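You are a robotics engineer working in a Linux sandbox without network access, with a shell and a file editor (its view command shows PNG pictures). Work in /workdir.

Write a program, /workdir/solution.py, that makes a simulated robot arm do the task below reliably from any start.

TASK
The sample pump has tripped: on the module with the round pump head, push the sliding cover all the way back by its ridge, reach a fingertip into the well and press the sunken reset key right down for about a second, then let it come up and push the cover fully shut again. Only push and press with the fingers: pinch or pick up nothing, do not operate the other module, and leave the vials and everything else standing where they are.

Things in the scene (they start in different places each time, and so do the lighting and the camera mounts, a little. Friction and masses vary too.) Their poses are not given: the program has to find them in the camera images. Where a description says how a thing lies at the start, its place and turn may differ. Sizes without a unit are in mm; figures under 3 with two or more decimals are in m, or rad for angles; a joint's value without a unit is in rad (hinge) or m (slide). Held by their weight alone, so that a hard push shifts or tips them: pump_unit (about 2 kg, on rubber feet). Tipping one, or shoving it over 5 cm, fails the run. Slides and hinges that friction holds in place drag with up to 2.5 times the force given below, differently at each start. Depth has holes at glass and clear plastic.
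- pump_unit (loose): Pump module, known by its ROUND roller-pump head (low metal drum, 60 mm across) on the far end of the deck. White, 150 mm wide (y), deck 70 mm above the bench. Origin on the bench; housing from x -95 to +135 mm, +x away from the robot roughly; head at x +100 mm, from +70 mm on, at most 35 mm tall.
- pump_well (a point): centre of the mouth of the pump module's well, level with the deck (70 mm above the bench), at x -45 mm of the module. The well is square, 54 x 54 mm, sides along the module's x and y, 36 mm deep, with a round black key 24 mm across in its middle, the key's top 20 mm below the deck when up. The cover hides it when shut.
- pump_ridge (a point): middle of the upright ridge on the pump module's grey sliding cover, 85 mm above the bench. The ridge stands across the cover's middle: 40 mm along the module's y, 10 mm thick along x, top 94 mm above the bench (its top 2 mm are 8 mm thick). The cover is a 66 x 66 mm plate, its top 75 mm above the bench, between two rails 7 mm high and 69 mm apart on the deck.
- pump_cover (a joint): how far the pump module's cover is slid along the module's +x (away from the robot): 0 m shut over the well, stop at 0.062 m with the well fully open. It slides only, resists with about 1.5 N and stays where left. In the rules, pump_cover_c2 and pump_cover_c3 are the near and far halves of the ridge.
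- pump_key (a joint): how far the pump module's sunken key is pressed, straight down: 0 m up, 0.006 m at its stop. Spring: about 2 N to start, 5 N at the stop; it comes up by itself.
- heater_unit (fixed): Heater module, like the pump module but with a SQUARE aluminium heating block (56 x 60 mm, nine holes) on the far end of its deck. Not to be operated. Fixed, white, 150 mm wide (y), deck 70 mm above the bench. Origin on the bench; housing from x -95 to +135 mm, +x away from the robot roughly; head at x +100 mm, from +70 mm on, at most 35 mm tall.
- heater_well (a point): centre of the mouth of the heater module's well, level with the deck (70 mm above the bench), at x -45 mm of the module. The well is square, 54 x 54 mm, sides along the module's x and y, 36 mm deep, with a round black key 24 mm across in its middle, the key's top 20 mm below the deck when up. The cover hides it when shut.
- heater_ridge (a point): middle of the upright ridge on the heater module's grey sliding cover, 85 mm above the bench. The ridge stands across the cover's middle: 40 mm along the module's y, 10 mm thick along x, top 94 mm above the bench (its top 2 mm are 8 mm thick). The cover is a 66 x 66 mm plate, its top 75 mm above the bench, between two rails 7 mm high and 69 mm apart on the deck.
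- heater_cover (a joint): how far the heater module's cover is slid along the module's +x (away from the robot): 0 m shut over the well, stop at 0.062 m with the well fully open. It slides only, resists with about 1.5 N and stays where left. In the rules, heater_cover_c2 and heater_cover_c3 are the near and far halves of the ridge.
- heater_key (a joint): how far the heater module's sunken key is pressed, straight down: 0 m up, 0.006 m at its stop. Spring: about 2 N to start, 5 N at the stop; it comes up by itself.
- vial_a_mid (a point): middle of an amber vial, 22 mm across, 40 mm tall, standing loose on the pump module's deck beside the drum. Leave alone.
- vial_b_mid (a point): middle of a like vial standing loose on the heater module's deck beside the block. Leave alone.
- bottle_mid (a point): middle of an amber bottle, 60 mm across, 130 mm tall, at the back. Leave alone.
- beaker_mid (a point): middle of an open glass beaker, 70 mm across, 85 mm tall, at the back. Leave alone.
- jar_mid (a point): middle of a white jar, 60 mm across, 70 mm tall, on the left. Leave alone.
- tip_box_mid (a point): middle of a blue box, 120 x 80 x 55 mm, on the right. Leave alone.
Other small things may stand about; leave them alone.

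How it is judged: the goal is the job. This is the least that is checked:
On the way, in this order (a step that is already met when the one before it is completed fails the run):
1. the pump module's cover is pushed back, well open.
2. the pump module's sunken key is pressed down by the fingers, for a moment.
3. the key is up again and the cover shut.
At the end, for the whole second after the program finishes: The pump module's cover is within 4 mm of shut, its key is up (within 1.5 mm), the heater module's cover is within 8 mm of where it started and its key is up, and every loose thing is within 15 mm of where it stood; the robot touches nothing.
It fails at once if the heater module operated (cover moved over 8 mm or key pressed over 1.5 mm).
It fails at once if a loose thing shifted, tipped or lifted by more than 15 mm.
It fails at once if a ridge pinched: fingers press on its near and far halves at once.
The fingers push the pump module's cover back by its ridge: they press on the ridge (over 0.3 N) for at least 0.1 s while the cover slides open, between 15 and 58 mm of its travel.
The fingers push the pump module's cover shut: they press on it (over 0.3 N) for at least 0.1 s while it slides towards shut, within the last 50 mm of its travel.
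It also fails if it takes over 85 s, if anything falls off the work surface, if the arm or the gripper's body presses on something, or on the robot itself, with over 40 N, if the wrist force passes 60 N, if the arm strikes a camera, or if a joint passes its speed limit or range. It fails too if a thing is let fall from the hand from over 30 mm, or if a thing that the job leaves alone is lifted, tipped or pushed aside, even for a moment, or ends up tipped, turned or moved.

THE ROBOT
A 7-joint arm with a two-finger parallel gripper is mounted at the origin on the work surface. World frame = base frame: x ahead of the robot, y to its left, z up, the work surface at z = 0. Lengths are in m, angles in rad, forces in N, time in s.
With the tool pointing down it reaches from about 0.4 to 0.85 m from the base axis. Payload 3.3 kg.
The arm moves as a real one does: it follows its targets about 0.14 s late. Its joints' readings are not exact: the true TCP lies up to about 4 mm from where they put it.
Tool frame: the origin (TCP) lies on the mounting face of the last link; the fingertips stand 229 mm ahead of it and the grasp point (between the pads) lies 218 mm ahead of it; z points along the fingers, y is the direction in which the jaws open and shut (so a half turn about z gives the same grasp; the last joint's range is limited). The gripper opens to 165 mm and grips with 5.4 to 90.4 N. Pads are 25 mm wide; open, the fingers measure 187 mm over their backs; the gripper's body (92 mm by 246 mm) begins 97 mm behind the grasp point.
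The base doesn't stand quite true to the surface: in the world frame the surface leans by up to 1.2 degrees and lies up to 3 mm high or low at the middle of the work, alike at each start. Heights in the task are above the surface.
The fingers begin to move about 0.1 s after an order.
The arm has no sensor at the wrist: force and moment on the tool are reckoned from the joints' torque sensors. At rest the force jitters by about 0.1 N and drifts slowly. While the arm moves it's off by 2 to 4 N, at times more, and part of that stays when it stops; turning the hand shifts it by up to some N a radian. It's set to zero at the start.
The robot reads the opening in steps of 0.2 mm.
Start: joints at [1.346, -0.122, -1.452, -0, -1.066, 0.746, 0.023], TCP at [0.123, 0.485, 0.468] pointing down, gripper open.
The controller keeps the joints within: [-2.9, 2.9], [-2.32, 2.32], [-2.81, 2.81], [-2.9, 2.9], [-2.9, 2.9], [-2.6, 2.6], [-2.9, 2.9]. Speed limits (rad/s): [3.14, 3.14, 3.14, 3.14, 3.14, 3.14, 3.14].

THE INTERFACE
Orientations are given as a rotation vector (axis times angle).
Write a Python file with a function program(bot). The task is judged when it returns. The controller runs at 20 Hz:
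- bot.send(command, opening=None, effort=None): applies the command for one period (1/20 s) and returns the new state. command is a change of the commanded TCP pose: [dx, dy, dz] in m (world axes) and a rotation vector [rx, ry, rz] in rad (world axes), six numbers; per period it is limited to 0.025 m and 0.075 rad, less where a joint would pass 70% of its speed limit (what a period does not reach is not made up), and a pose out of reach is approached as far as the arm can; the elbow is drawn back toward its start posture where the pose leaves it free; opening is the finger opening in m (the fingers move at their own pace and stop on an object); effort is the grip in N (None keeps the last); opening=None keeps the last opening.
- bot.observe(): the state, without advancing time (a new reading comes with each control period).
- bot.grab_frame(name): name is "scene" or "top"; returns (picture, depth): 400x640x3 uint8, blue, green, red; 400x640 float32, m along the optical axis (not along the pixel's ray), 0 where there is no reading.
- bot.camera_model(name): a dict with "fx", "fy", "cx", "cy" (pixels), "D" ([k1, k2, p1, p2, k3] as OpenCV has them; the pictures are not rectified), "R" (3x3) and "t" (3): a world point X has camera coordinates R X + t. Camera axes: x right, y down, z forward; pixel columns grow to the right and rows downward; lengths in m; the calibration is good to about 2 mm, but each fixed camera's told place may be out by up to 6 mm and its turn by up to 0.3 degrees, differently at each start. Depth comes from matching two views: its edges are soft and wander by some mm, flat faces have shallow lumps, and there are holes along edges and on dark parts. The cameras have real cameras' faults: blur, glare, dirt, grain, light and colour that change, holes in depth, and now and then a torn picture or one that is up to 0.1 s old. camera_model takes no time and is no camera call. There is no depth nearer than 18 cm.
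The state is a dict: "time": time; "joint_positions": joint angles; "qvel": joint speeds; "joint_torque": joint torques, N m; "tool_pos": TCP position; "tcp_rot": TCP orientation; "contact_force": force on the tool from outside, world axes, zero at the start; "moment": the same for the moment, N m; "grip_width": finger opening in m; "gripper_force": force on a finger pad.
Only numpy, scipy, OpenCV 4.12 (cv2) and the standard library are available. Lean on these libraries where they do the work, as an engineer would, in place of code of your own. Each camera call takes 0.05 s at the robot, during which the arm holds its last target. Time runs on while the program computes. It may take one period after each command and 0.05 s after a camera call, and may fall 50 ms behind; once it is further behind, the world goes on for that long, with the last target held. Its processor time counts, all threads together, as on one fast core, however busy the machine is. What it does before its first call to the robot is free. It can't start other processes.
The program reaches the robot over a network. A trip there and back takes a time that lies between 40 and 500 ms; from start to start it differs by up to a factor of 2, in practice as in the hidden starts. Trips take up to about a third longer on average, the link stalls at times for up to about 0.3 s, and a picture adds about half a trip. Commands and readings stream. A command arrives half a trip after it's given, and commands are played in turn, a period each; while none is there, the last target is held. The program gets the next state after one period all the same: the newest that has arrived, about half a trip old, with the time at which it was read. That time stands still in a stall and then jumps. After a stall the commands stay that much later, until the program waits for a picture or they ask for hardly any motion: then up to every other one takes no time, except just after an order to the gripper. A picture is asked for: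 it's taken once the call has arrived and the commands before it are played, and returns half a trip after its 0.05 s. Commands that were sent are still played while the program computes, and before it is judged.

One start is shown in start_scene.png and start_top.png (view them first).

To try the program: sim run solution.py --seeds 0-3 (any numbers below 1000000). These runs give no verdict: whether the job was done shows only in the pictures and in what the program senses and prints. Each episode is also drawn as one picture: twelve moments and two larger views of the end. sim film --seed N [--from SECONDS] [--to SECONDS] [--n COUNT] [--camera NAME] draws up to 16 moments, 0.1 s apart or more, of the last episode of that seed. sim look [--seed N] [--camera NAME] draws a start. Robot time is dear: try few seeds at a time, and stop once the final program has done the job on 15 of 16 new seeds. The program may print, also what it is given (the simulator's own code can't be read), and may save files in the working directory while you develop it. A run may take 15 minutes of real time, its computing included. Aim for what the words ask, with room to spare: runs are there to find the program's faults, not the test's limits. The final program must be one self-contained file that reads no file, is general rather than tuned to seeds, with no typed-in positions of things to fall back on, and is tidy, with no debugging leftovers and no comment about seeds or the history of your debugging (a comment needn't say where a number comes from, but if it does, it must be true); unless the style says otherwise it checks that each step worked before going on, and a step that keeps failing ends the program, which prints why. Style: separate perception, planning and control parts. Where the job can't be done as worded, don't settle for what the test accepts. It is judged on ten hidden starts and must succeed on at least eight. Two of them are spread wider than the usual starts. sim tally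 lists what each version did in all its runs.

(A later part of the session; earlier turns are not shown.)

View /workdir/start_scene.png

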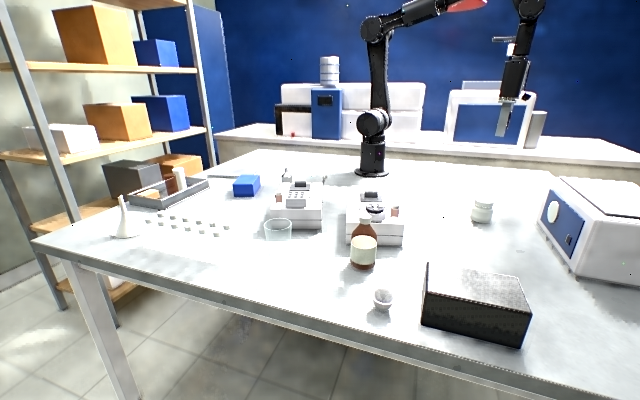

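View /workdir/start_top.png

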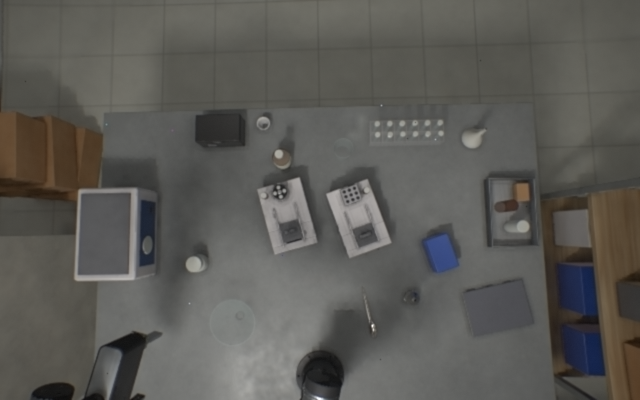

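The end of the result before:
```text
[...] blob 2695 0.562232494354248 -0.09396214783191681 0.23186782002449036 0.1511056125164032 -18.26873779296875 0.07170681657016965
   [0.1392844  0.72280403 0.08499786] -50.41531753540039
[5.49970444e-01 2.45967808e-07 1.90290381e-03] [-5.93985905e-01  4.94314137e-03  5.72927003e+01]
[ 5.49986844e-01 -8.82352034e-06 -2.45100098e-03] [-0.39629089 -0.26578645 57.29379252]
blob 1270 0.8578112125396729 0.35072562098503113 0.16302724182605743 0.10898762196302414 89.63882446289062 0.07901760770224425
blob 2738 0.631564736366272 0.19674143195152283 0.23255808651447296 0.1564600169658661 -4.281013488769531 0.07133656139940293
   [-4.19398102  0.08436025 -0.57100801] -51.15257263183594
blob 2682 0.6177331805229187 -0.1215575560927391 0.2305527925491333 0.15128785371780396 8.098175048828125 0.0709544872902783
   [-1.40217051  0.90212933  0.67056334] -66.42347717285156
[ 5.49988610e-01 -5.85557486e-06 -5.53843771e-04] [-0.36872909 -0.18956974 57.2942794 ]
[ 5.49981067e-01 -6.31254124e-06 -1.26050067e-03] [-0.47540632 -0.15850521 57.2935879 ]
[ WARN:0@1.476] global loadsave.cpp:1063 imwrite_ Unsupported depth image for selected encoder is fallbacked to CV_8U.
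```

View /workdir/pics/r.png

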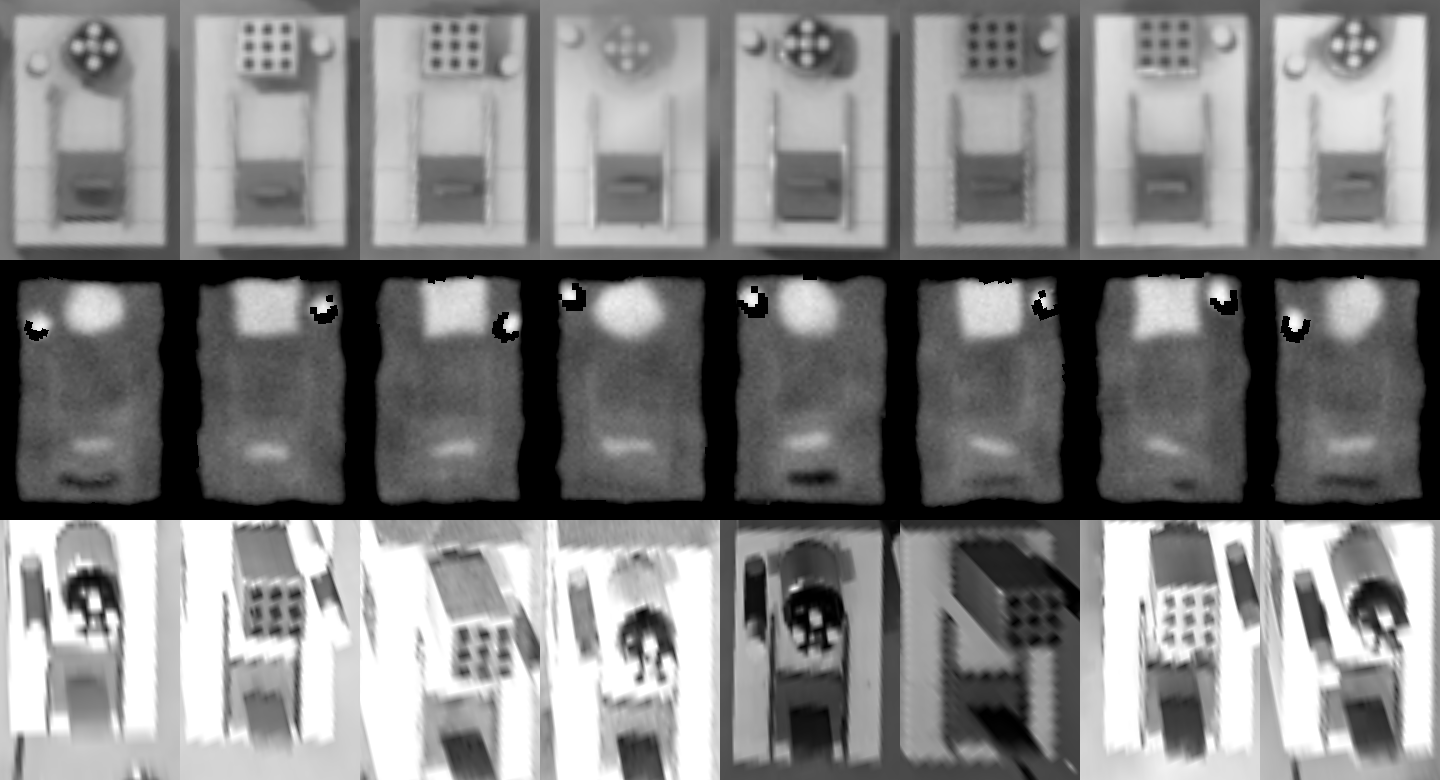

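```bash
cd /workdir; cat > exp1_body.py <<'E'
import pickle
LOG=[]
class Arm:
    def __init__(s,bot):
        s.bot=bot; s.st=bot.observe(); s.pos=s.st['tool_pos'].copy(); s.rot=Rotation.from_rotvec(s.st['tcp_rot']); s.tag=''
    def step(s,p,r=None):
        r=r or s.rot
        s.st=s.bot.send(np.r_[p-s.pos,(r*s.rot.inv()).as_rotvec()],opening=0.,effort=30); s.pos=p.copy(); s.rot=r
        LOG.append((s.tag,p.copy(),r.as_rotvec(),s.st))
    def move(s,p,r=None,v=.25):
        r=r or s.rot; p0=s.pos.copy(); r0=s.rot; w=(r*r0.inv()).as_rotvec()
        n=int(max(np.linalg.norm(p-p0)/v,np.linalg.norm(w)/.8,.2)*1.5*20)+1
        for i in range(1,n+1):
            a=i/n; a=a*a*(3-2*a); s.step(p0+a*(p-p0),Rotation.from_rotvec(a*w)*r0)
    def wait(s,t):
        for _ in range(int(t*20)): s.step(s.pos)
def program(bot):
    c=Camera(bot,'top'); c2=Camera(bot,'scene'); g,cl=c.look(3)
    bench,ms=find_modules(c,g,cl)
    sc=[np.nanmean(c.sample(m.local(cl)[...,2],m.world(grid([.076,.124],[-.025,.025],.1)))) for m in ms]
    m=ms[int(np.argmin(sc))]; print(sc)
    a=Arm(bot); R=Rotation.from_matrix(m.axes@np.diag([-1,1,-1]))
    T=lambda x,y,z:m.world([x,y,z+.229])
    pics=[]
    def snap():
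        pics.append((a.st,[bot.grab_frame(n) for n in('top','scene','scene')]))
    snap()
    a.tag='go';a.move(T(.03,0,.2),R); a.wait(1); snap()
    a.tag='go2';a.move(T(.03,0,.11),R,.1); a.wait(1); snap()
    a.move(T(.03,0,.086),R,.05); a.wait(1)
    a.tag='probe'; f0=a.st['contact_force'].copy()
    for i in range(150):
        a.step(a.pos-m.axes[:,2]*.00025)
        if a.st['contact_force'][2]-f0[2]>7: break
    a.tag='hold'; a.wait(1.5)
    a.tag='back'
    for i in range(24): a.step(a.pos+m.axes[:,2]*.00025)
    a.wait(1); snap()
    a.tag='up'; a.move(T(.03,0,.11),R,.05); a.move(T(-.13,0,.11),R,.1); a.wait(1);snap()
    a.move(T(-.13,0,.11),Rotation.from_rotvec([0,0,1.2])*R); a.wait(1);snap()
    pickle.dump((LOG,pics,m.origin,m.axes,{n:bot.camera_model(n) for n in('top','scene')}),open('data/e1.pkl','wb'))
E
cat perc.py exp1_body.py > exp1.py; sim run exp1.py --seeds 1; ls pics
python3 - <<'E'
import pickle,numpy as np,cv2
np.set_printoptions(precision=2,suppress=True,linewidth=200)
L,P,o,A,M=pickle.load(open('/workdir/data/e1.pkl','rb'))
for i,(t,p,r,s) in enumerate(L):
    if i%(2 if t in('probe','hold','back') else 6)==0: print(t,'%.2f'%s['time'],(p-o)@A*1e3-[0,0,229],(s['tool_pos']-o)@A*1e3-[0,0,229],s['contact_force']@A,s['moment']@A,s['grip_width'])
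cv2.imwrite('/workdir/pics/e1.png',np.vstack([np.hstack([cv2.resize(P[k][1][1][0][60:240,290:450],None,fx=4,fy=4,interpolation=cv2.INTER_CUBIC) for k in ks]) for ks in((1,2,3),(4,5,0))]))
cv2.imwrite('/workdir/pics/e1t.png',np.vstack([np.hstack([P[k][1][0][0] for k in ks]) for ks in((2,3),(4,5))]))
E
```

View /workdir/pics/e1.png

View /workdir/pics/e1t.png

```text
seed 1: ran (37.31 s)
  peaks (forces smoothed over 0.04 s; joint_speed as a share of its limit): {'wrist_N': 15.8, 'joint_speed': 0.25}
  printed:
    blob 1263 0.8573561310768127 0.35011863708496094 0.1634969711303711 0.10925228893756866 89.24458312988281 0.0788959405427668
    blob 2727 0.6322475671768188 0.19642424583435059 0.23310169577598572 0.15495456755161285 -4.767906188964844 0.07147521419590033
       [-4.88624789  0.12073644  0.30323036] -51.202178955078125
    blob 2686 0.6182964444160461 -0.12130917608737946 0.23196661472320557 0.1523987203836441 8.62332820892334 0.07071533716076403
       [-1.98134067  0.91891518 -0.25640758] -66.41696166992188
    [np.float64(0.09162591985796853), np.float64(0.07235664414032661)]
seed 1 drawn, picture: /workdir/pics/film_5_1.png
1 run
film_5_1.png
r.png
v0.png
v1.png
v2.png
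v3.png
go 3.04 [-375.48  672.62  237.84] [-375.61  672.85  237.85] [-0.26  0.14 -0.08] [-0.    0.01 -0.02] 0.165224
go 3.32 [-369.33  662.43  237.27] [-375.65  672.86  237.83] [-0.25  0.24 -0.  ] [ 0.    0.   -0.02] 0.165224
go 3.65 [-354.9   638.5   235.92] [-374.92  670.89  239.2 ] [-0.01  0.94 -0.36] [ 0.07 -0.04 -0.03] 0.11704
go 3.97 [-333.43  602.87  233.92] [-363.9   652.56  239.25] [-0.17  1.13  0.16] [ 0.01  0.02 -0.06] 0.033288000000000005
go 4.28 [-306.13  557.58  231.37] [-346.19  624.89  237.81] [-0.35  1.09  0.05] [ 0.03  0.04 -0.05] 0.000456
go 4.47 [-274.23  504.67  228.39] [-332.11  600.34  236.43] [-1.06 -0.19 -0.36] [ 0.03  0.01 -0.03] 0.000456
go 4.87 [-238.96  446.16  225.1 ] [-295.12  539.19  233.05] [-0.65 -0.02  0.43] [-0.04  0.08 -0.04] 0.000456
go 5.17 [-201.54  384.09  221.61] [-260.88  482.55  229.93] [-1.61  0.7   0.14] [-0.01  0.06 -0.12] 0.000456
go 5.47 [-163.2   320.49  218.03] [-224.62  422.52  226.57] [-1.83  0.34 -0.54] [ 0.02  0.02 -0.07] 0.000456
go 5.76 [-125.17  257.41  214.48] [-190.37  362.47  222.42] [-1.99 -0.41  0.04] [-0.03  0.09 -0.02] 0.000456
go 6.03 [-88.67 196.86 211.08] [-155.33  303.93  218.54] [-2.43 -0.18  0.72] [-0.03  0.13 -0.04] 0.000456
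go 6.38 [-54.94 140.9  207.93] [-117.31  240.19  214.99] [-4.12 -0.16 -0.42] [-0.04  0.08 -0.05] 0.000456
go 6.65 [-25.18  91.54 205.15] [-83.95 185.41 212.05] [-3.16  1.42  0.41] [ 0.01  0.14 -0.12] 0.000456
go 6.95 [ -0.64  50.83 202.86] [-51.26 129.48 209.02] [-3.87  1.1   0.82] [ 0.01  0.18 -0.08] 0.000456
go 7.25 [ 17.46  20.8  201.17] [-22.46  81.76 206.46] [-5.57  0.85 -0.47] [-0.    0.13 -0.04] 0.000456
go 7.58 [ 27.9    3.48 200.2 ] [  4.49  41.26 204.78] [-4.79  0.88  0.57] [-0.01  0.18 -0.01] 0.000456
go 7.87 [ 30.  -0. 200.] [ 20.6   15.5  203.34] [-4.37  0.65 -0.24] [-0.02  0.1   0.02] 0.000456
go 8.15 [ 30.  -0. 200.] [ 28.65   2.11 202.66] [-4.46  1.43  0.87] [ 0.02  0.19 -0.03] 0.000456
go 8.45 [ 30.  -0. 200.] [ 29.95   0.02 202.63] [-5.03  1.43  0.4 ] [0.03 0.18 0.02] 0.000456
go 8.76 [ 30.  -0. 200.] [ 30.    -0.07 202.61] [-5.18  1.44  0.65] [0.03 0.21 0.01] 0.000456
go2 10.71 [ 30.     0.   189.37] [ 29.96  -0.12 202.58] [-5.15  1.41  0.69] [0.03 0.23 0.02] 0.000456
go2 10.99 [ 30.     0.   164.58] [ 30.3   -0.26 202.08] [-4.78  1.45  1.36] [ 0.04  0.21 -0.01] 0.000456
go2 11.32 [ 30.    -0.   136.24] [ 30.15  -0.26 180.74] [-4.73  0.73  0.33] [0.02 0.16 0.05] 0.000456
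go2 11.62 [ 30.     0.   114.99] [ 29.99  -0.34 152.67] [-4.83  0.53 -0.38] [-0.01  0.13  0.07] 0.000456
go2 11.91 [ 30.   0. 110.] [ 29.9   -0.45 127.97] [-4.57  0.49 -0.45] [-0.    0.13  0.05] 0.000456
go2 12.19 [ 30.   0. 110.] [ 29.86  -0.48 114.3 ] [-4.55  0.59 -0.18] [0.01 0.16 0.06] 0.000456
go2 12.53 [ 30.   0. 110.] [ 30.04  -0.24 112.73] [-5.05  0.57  1.02] [0.02 0.23 0.07] 0.000456
go2 12.81 [ 30.   0. 110.] [ 30.17  -0.14 112.67] [-5.25  0.87  1.17] [0.03 0.26 0.05] 0.000456
go2 14.70 [ 30.     0.   101.55] [ 29.95  -0.09 112.45] [-4.65  0.99  1.14] [0.03 0.24 0.03] 0.000456
go2 15.00 [30.   0.  88.5] [ 29.89  -0.12 109.92] [-4.72  0.32  0.98] [0.   0.2  0.09] 0.000456
go2 15.27 [30.  0. 86.] [ 29.87  -0.15 100.17] [-5.12  1.08 -0.21] [-0.01  0.12  0.04] 0.000456
go2 15.53 [30.  0. 86.] [29.89 -0.16 90.12] [-4.72  0.53 -0.45] [-0.01  0.14  0.08] 0.000456
go2 15.83 [30.  0. 86.] [30.01 -0.19 88.66] [-5.44  0.62 -0.4 ] [-0.01  0.13  0.09] 0.000456
probe 16.18 [30.    0.   85.75] [30.09 -0.12 88.65] [-5.69  0.58 -0.36] [0.   0.14 0.09] 0.000456
probe 16.30 [30.    0.   85.25] [30.1  -0.15 88.69] [-5.76  0.61 -0.39] [-0.01  0.14  0.08] 0.000456
probe 16.40 [30.   -0.   84.75] [30.1  -0.15 88.61] [-5.7   0.41 -0.35] [-0.01  0.16  0.09] 0.000456
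probe 16.50 [30.   -0.   84.25] [30.1  -0.18 88.56] [-5.77  0.51 -0.3 ] [-0.02  0.15  0.1 ] 0.000456
probe 16.58 [30.   -0.   83.75] [30.16 -0.14 88.53] [-5.75  0.52 -0.25] [-0.02  0.16  0.08] 0.000456
probe 16.69 [30.   -0.   83.25] [30.12 -0.19 88.08] [-5.96  0.49  0.13] [-0.    0.18  0.09] 0.000456
probe 16.78 [30.   -0.   82.75] [30.05 -0.17 87.63] [-6.01  0.32 -0.06] [0.01 0.19 0.1 ] 0.000456
probe 16.88 [30.   -0.   82.25] [30.02 -0.14 87.29] [-5.9   0.48  0.  ] [0.   0.18 0.09] 0.000456
probe 16.96 [30.   -0.   81.75] [29.99 -0.12 86.98] [-6.    0.59  0.03] [-0.01  0.19  0.08] 0.000456
probe 17.05 [30.   -0.   81.25] [29.91 -0.11 86.51] [-5.94  0.51  0.37] [0.01 0.21 0.1 ] 0.000456
probe 17.12 [30.   -0.   80.75] [29.89 -0.07 86.17] [-5.91  0.6   0.16] [0.01 0.19 0.08] 0.000456
probe 17.25 [30.   -0.   80.25] [29.8 -0.1 85.5] [-5.83  1.07  0.37] [0.02 0.22 0.05] 0.000456
probe 17.37 [30.   -0.   79.75] [29.87 -0.1  84.89] [-5.41  0.86  0.07] [0.   0.18 0.07] 0.000456
probe 17.46 [30.   -0.   79.25] [29.9  -0.13 84.49] [-5.51  0.94  0.4 ] [0.02 0.2  0.05] 0.000456
probe 17.52 [30.   -0.   78.75] [29.94 -0.1  84.16] [-5.54  0.75  0.32] [0.01 0.19 0.06] 0.000456
probe 17.62 [30.   -0.   78.25] [29.97 -0.14 83.68] [-5.62  1.16  0.27] [0.01 0.19 0.04] 0.000456
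probe 17.78 [30.   -0.   77.75] [29.95 -0.15 82.87] [-5.31  1.71  0.28] [ 0.03  0.19 -0.01] 0.000456
probe 17.90 [30.   -0.   77.25] [29.98 -0.16 82.28] [-5.28  1.57  0.42] [0.03 0.2  0.01] 0.000456
probe 18.00 [30.   -0.   76.75] [29.99 -0.17 81.8 ] [-5.55  1.61  0.55] [0.04 0.2  0.01] 0.000456
probe 18.09 [30.   -0.   76.25] [29.98 -0.17 81.34] [-5.55  1.5   0.45] [0.04 0.19 0.  ] 0.000456
probe 18.19 [30.   -0.   75.75] [29.98 -0.17 80.8 ] [-5.41  1.07  0.79] [0.02 0.22 0.03] 0.000456
probe 18.27 [30.   -0.   75.25] [29.97 -0.17 80.44] [-5.4   0.83  0.61] [0.02 0.23 0.06] 0.000456
probe 18.37 [30.   -0.   74.75] [29.98 -0.16 79.98] [-5.47  0.84  0.93] [0.02 0.23 0.07] 0.000456
probe 18.47 [30.   -0.   74.25] [29.98 -0.15 79.49] [-5.76  0.72  0.9 ] [0.03 0.25 0.07] 0.000456
probe 18.59 [30.   -0.   73.75] [29.98 -0.19 78.81] [-5.62  0.87  0.58] [0.02 0.21 0.07] 0.000456
probe 18.68 [30.   -0.   73.25] [29.98 -0.17 78.4 ] [-5.35  0.65  0.63] [0.02 0.22 0.07] 0.000456
probe 18.77 [30.   -0.   72.75] [30.01 -0.16 77.96] [-5.3   0.53  0.3 ] [0.01 0.19 0.07] 0.000456
probe 18.88 [30.   -0.   72.25] [29.95 -0.18 77.41] [-5.29  0.33  0.48] [0.01 0.21 0.1 ] 0.000456
probe 19.00 [30.   -0.   71.75] [29.97 -0.18 76.83] [-5.12 -0.02  0.65] [-0.01  0.23  0.11] 0.000456
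probe 19.08 [30.   -0.   71.25] [29.99 -0.17 76.42] [-5.23 -0.24  0.57] [-0.02  0.2   0.14] 0.000456
probe 19.16 [30.   -0.   70.75] [29.97 -0.19 76.02] [-5.33 -0.17  0.59] [-0.01  0.2   0.14] 0.000456
probe 19.30 [30.   -0.   70.25] [29.97 -0.19 75.32] [-5.01 -0.17  0.45] [-0.    0.18  0.14] 0.000456
probe 19.36 [30.   -0.   69.75] [29.98 -0.21 75.21] [-4.95 -0.01  1.75] [-0.02  0.19  0.12] 0.000456
probe 19.46 [30.   -0.   69.25] [29.98 -0.19 75.22] [-4.84 -0.07  3.83] [-0.01  0.2   0.13] 0.000456
probe 19.59 [30.   -0.   68.75] [29.98 -0.17 75.1 ] [-4.98 -0.06  6.73] [0.   0.17 0.12] 0.000456
hold 19.70 [30.   -0.   68.75] [30.01 -0.14 75.1 ] [-5.74  0.12  9.08] [0.02 0.36 0.12] 0.000456
hold 19.78 [30.   -0.   68.75] [29.98 -0.13 75.11] [-6.24  0.29 10.69] [0.05 0.44 0.11] 0.000456
hold 19.88 [30.   -0.   68.75] [30.01 -0.09 75.02] [-6.63  0.43 12.54] [0.07 0.56 0.13] 0.000456
hold 20.00 [30.   -0.   68.75] [29.99 -0.08 75.01] [-7.21  0.75 14.87] [0.12 0.71 0.13] 0.000456
hold 20.08 [30.   -0.   68.75] [30.01 -0.07 75.03] [-7.55  0.69 15.77] [0.15 0.76 0.13] 0.000456
hold 20.19 [30.   -0.   68.75] [29.99 -0.03 74.96] [-7.69  0.77 15.81] [0.15 0.78 0.14] 0.000456
hold 20.29 [30.   -0.   68.75] [30.   -0.07 74.96] [-7.68  0.83 15.87] [0.14 0.79 0.13] 0.000456
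hold 20.40 [30.   -0.   68.75] [30.   -0.08 74.99] [-7.75  0.68 15.91] [0.13 0.78 0.12] 0.000456
hold 20.49 [30.   -0.   68.75] [30.   -0.07 74.96] [-7.65  0.8  15.97] [0.15 0.79 0.12] 0.000456
hold 20.57 [30.   -0.   68.75] [30.02 -0.07 75.03] [-7.69  0.72 15.91] [0.17 0.78 0.13] 0.000456
hold 20.65 [30.   -0.   68.75] [30.02 -0.08 75.  ] [-7.67  0.73 15.88] [0.15 0.8  0.11] 0.000456
hold 20.71 [30.   -0.   68.75] [30.01 -0.08 75.01] [-7.62  0.71 15.88] [0.15 0.8  0.12] 0.000456
hold 20.80 [30.   -0.   68.75] [29.99 -0.09 74.98] [-7.67  0.66 15.92] [0.16 0.8  0.12] 0.000456
hold 20.94 [30.   -0.   68.75] [29.98 -0.07 74.99] [-7.68  0.71 15.91] [0.15 0.81 0.13] 0.000456
hold 21.00 [30.   -0.   68.75] [29.98 -0.07 74.97] [-7.72  0.66 16.  ] [0.16 0.79 0.13] 0.000456
back 21.10 [30.   -0.   69.25] [30.02 -0.07 75.05] [-7.72  0.65 15.97] [0.16 0.79 0.14] 0.000456
back 21.28 [30.   -0.   69.75] [30.01 -0.07 75.01] [-7.64  0.65 15.98] [0.15 0.8  0.14] 0.000456
back 21.38 [30.   -0.   70.25] [30.   -0.06 75.  ] [-7.67  0.63 15.94] [0.16 0.8  0.14] 0.000456
back 21.48 [30.   -0.   70.75] [30.03 -0.03 75.04] [-7.69  0.75 15.94] [0.15 0.81 0.13] 0.000456
back 21.59 [30.   -0.   71.25] [30.01 -0.07 74.98] [-7.6   0.7  16.01] [0.16 0.79 0.12] 0.000456
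back 21.70 [30.   -0.   71.75] [29.97 -0.07 74.98] [-7.7   0.64 16.01] [0.16 0.8  0.13] 0.000456
back 21.79 [30.   -0.   72.25] [30.01 -0.04 75.02] [-7.61  0.79 15.93] [0.15 0.8  0.12] 0.000456
back 21.89 [30.   -0.   72.75] [30.01 -0.02 75.01] [-7.69  0.68 15.91] [0.15 0.8  0.12] 0.000456
back 22.00 [30.   -0.   73.25] [30.   -0.07 74.99] [-7.48  0.58 15.94] [0.13 0.77 0.13] 0.000456
back 22.06 [30.   -0.   73.75] [30.02 -0.08 75.01] [-7.29  0.55 15.57] [0.11 0.69 0.14] 0.000456
back 22.16 [30.   -0.   74.25] [30.01 -0.07 75.01] [-6.7   0.35 14.98] [0.08 0.58 0.12] 0.000456
back 22.23 [30.   -0.   74.75] [30.03 -0.01 75.03] [-6.33  0.12 13.47] [0.05 0.49 0.13] 0.000456
back 22.38 [30.   -0.   74.75] [30.04 -0.07 75.07] [-5.82 -0.22 10.95] [-0.01  0.34  0.14] 0.000456
back 22.48 [30.   -0.   74.75] [30.05 -0.06 75.08] [-5.27 -0.25  9.02] [-0.07  0.24  0.14] 0.000456
back 22.57 [30.   -0.   74.75] [30.05 -0.12 75.12] [-5.23 -0.26  7.49] [-0.07  0.19  0.15] 0.000456
back 22.62 [30.   -0.   74.75] [30.06 -0.09 75.14] [-5.32 -0.42  6.91] [-0.06  0.2   0.14] 0.000456
back 22.73 [30.   -0.   74.75] [30.05 -0.04 75.17] [-5.07 -0.33  6.02] [-0.06  0.18  0.13] 0.000456
back 22.89 [30.   -0.   74.75] [30.05 -0.05 75.12] [-5.04 -0.23  5.95] [-0.07  0.2   0.12] 0.000456
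back 22.99 [30.   -0.   74.75] [30.02 -0.07 75.13] [-5.13 -0.33  5.96] [-0.08  0.21  0.14] 0.000456
back 23.08 [30.   -0.   74.75] [30.05 -0.06 75.12] [-5.09 -0.26  6.01] [-0.06  0.2   0.13] 0.000456
back 23.16 [30.   -0.   74.75] [30.03 -0.08 75.11] [-5.1  -0.39  6.09] [-0.06  0.21  0.15] 0.000456
back 23.26 [30.   -0.   74.75] [30.04 -0.09 75.12] [-5.02 -0.34  5.97] [-0.05  0.2   0.13] 0.000456
up 24.82 [30.   -0.   75.57] [30.01 -0.12 75.12] [-5.04 -0.22  5.98] [-0.07  0.2   0.14] 0.000456
up 25.23 [30.   -0.   85.34] [30.06 -0.08 75.16] [-5.13 -0.27  5.39] [-0.05  0.21  0.12] 0.000456
up 25.51 [30.   -0.   99.41] [29.51  0.1  77.93] [-4.77  0.48 -0.72] [-0.02  0.13  0.08] 0.000456
up 25.77 [ 30.     0.   109.18] [30.25 -0.04 90.99] [-4.13  1.23 -0.05] [0.01 0.12 0.  ] 0.000456
up 26.12 [ 26.98   0.   110.  ] [ 30.1    0.08 105.64] [-5.11  0.07 -1.24] [-0.04  0.06  0.11] 0.000456
up 26.43 [ 12.73  -0.   110.  ] [ 29.8    0.29 112.55] [-4.67  0.64 -1.34] [-0.03  0.07  0.06] 0.000456
up 26.73 [-10.04   0.   110.  ] [ 21.71   1.27 113.67] [-4.12  0.46 -0.21] [-0.02  0.1   0.06] 0.000456
up 26.93 [-37.8  -0.  110. ] [  9.8    0.28 112.91] [-4.1   0.4  -0.84] [-0.04  0.05  0.05] 0.000456
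up 27.32 [-67.03  -0.   110.  ] [-14.91  -0.87 112.65] [-4.48  0.47 -0.45] [-0.01  0.11  0.07] 0.000456
up 27.62 [-94.2  -0.  110. ] [-42.59   0.21 112.7 ] [-4.69  0.7   0.17] [0.   0.16 0.06] 0.000456
up 27.88 [-115.79   -0.    110.  ] [-67.83  -0.14 112.77] [-4.05  1.56 -0.57] [ 0.02  0.1  -0.04] 0.000456
up 28.17 [-128.27   -0.    110.  ] [-94.12  -0.23 112.71] [-3.86  0.6  -0.61] [-0.01  0.08  0.04] 0.000456
up 28.52 [-130.   -0.  110.] [-118.76    0.02  112.65] [-4.48  0.61 -0.12] [-0.01  0.14  0.05] 0.000456
up 28.82 [-130.   -0.  110.] [-129.06   -0.35  112.63] [-4.3   0.64 -0.8 ] [-0.02  0.07  0.05] 0.000456
up 29.12 [-130.   -0.  110.] [-130.34   -0.67  112.49] [-3.79  1.56 -1.14] [ 0.    0.03 -0.03] 0.000456
up 31.02 [-130.   -0.  110.] [-130.     -0.13  112.54] [-4.16  1.37 -0.99] [ 0.    0.06 -0.03] 0.000456
up 31.34 [-130.   -0.  110.] [-130.     -0.11  112.52] [-4.14  1.32 -0.83] [-0.02  0.07 -0.01] 0.000456
up 31.62 [-130.   -0.  110.] [-129.97   -0.11  112.56] [-4.78  1.53 -0.25] [-0.01  0.15 -0.02] 0.000456
up 31.93 [-130.   -0.  110.] [-129.88    0.01  112.59] [-4.26  1.46 -0.41] [ 0.01  0.12 -0.07] 0.000456
up 32.15 [-130.   -0.  110.] [-129.72    0.22  112.53] [-4.31  0.22 -0.16] [-0.    0.13 -0.01] 0.000456
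up 32.52 [-130.   -0.  110.] [-129.78    0.7   112.53] [-3.33  0.08  0.44] [-0.03  0.17 -0.08] 0.000456
up 32.84 [-130.   -0.  110.] [-130.1     0.86  112.49] [-1.3  -0.26 -0.34] [-0.03  0.03 -0.03] 0.000456
up 33.13 [-130.   -0.  110.] [-130.29    0.97  112.25] [-0.63 -0.76 -0.9 ] [-0.01 -0.01  0.01] 0.000456
up 33.42 [-130.   -0.  110.] [-130.4     1.02  111.94] [ 0.3  -0.11 -0.45] [-0.03 -0.03  0.02] 0.000456
up 33.70 [-130.   -0.  110.] [-130.06    0.73  112.25] [ 0.15  0.24 -0.5 ] [ 0.   -0.03  0.  ] 0.000456
up 34.04 [-130.   -0.  110.] [-129.9    -0.1   112.53] [ 0.3   0.13 -0.73] [-0.   -0.04  0.01] 0.000456
```

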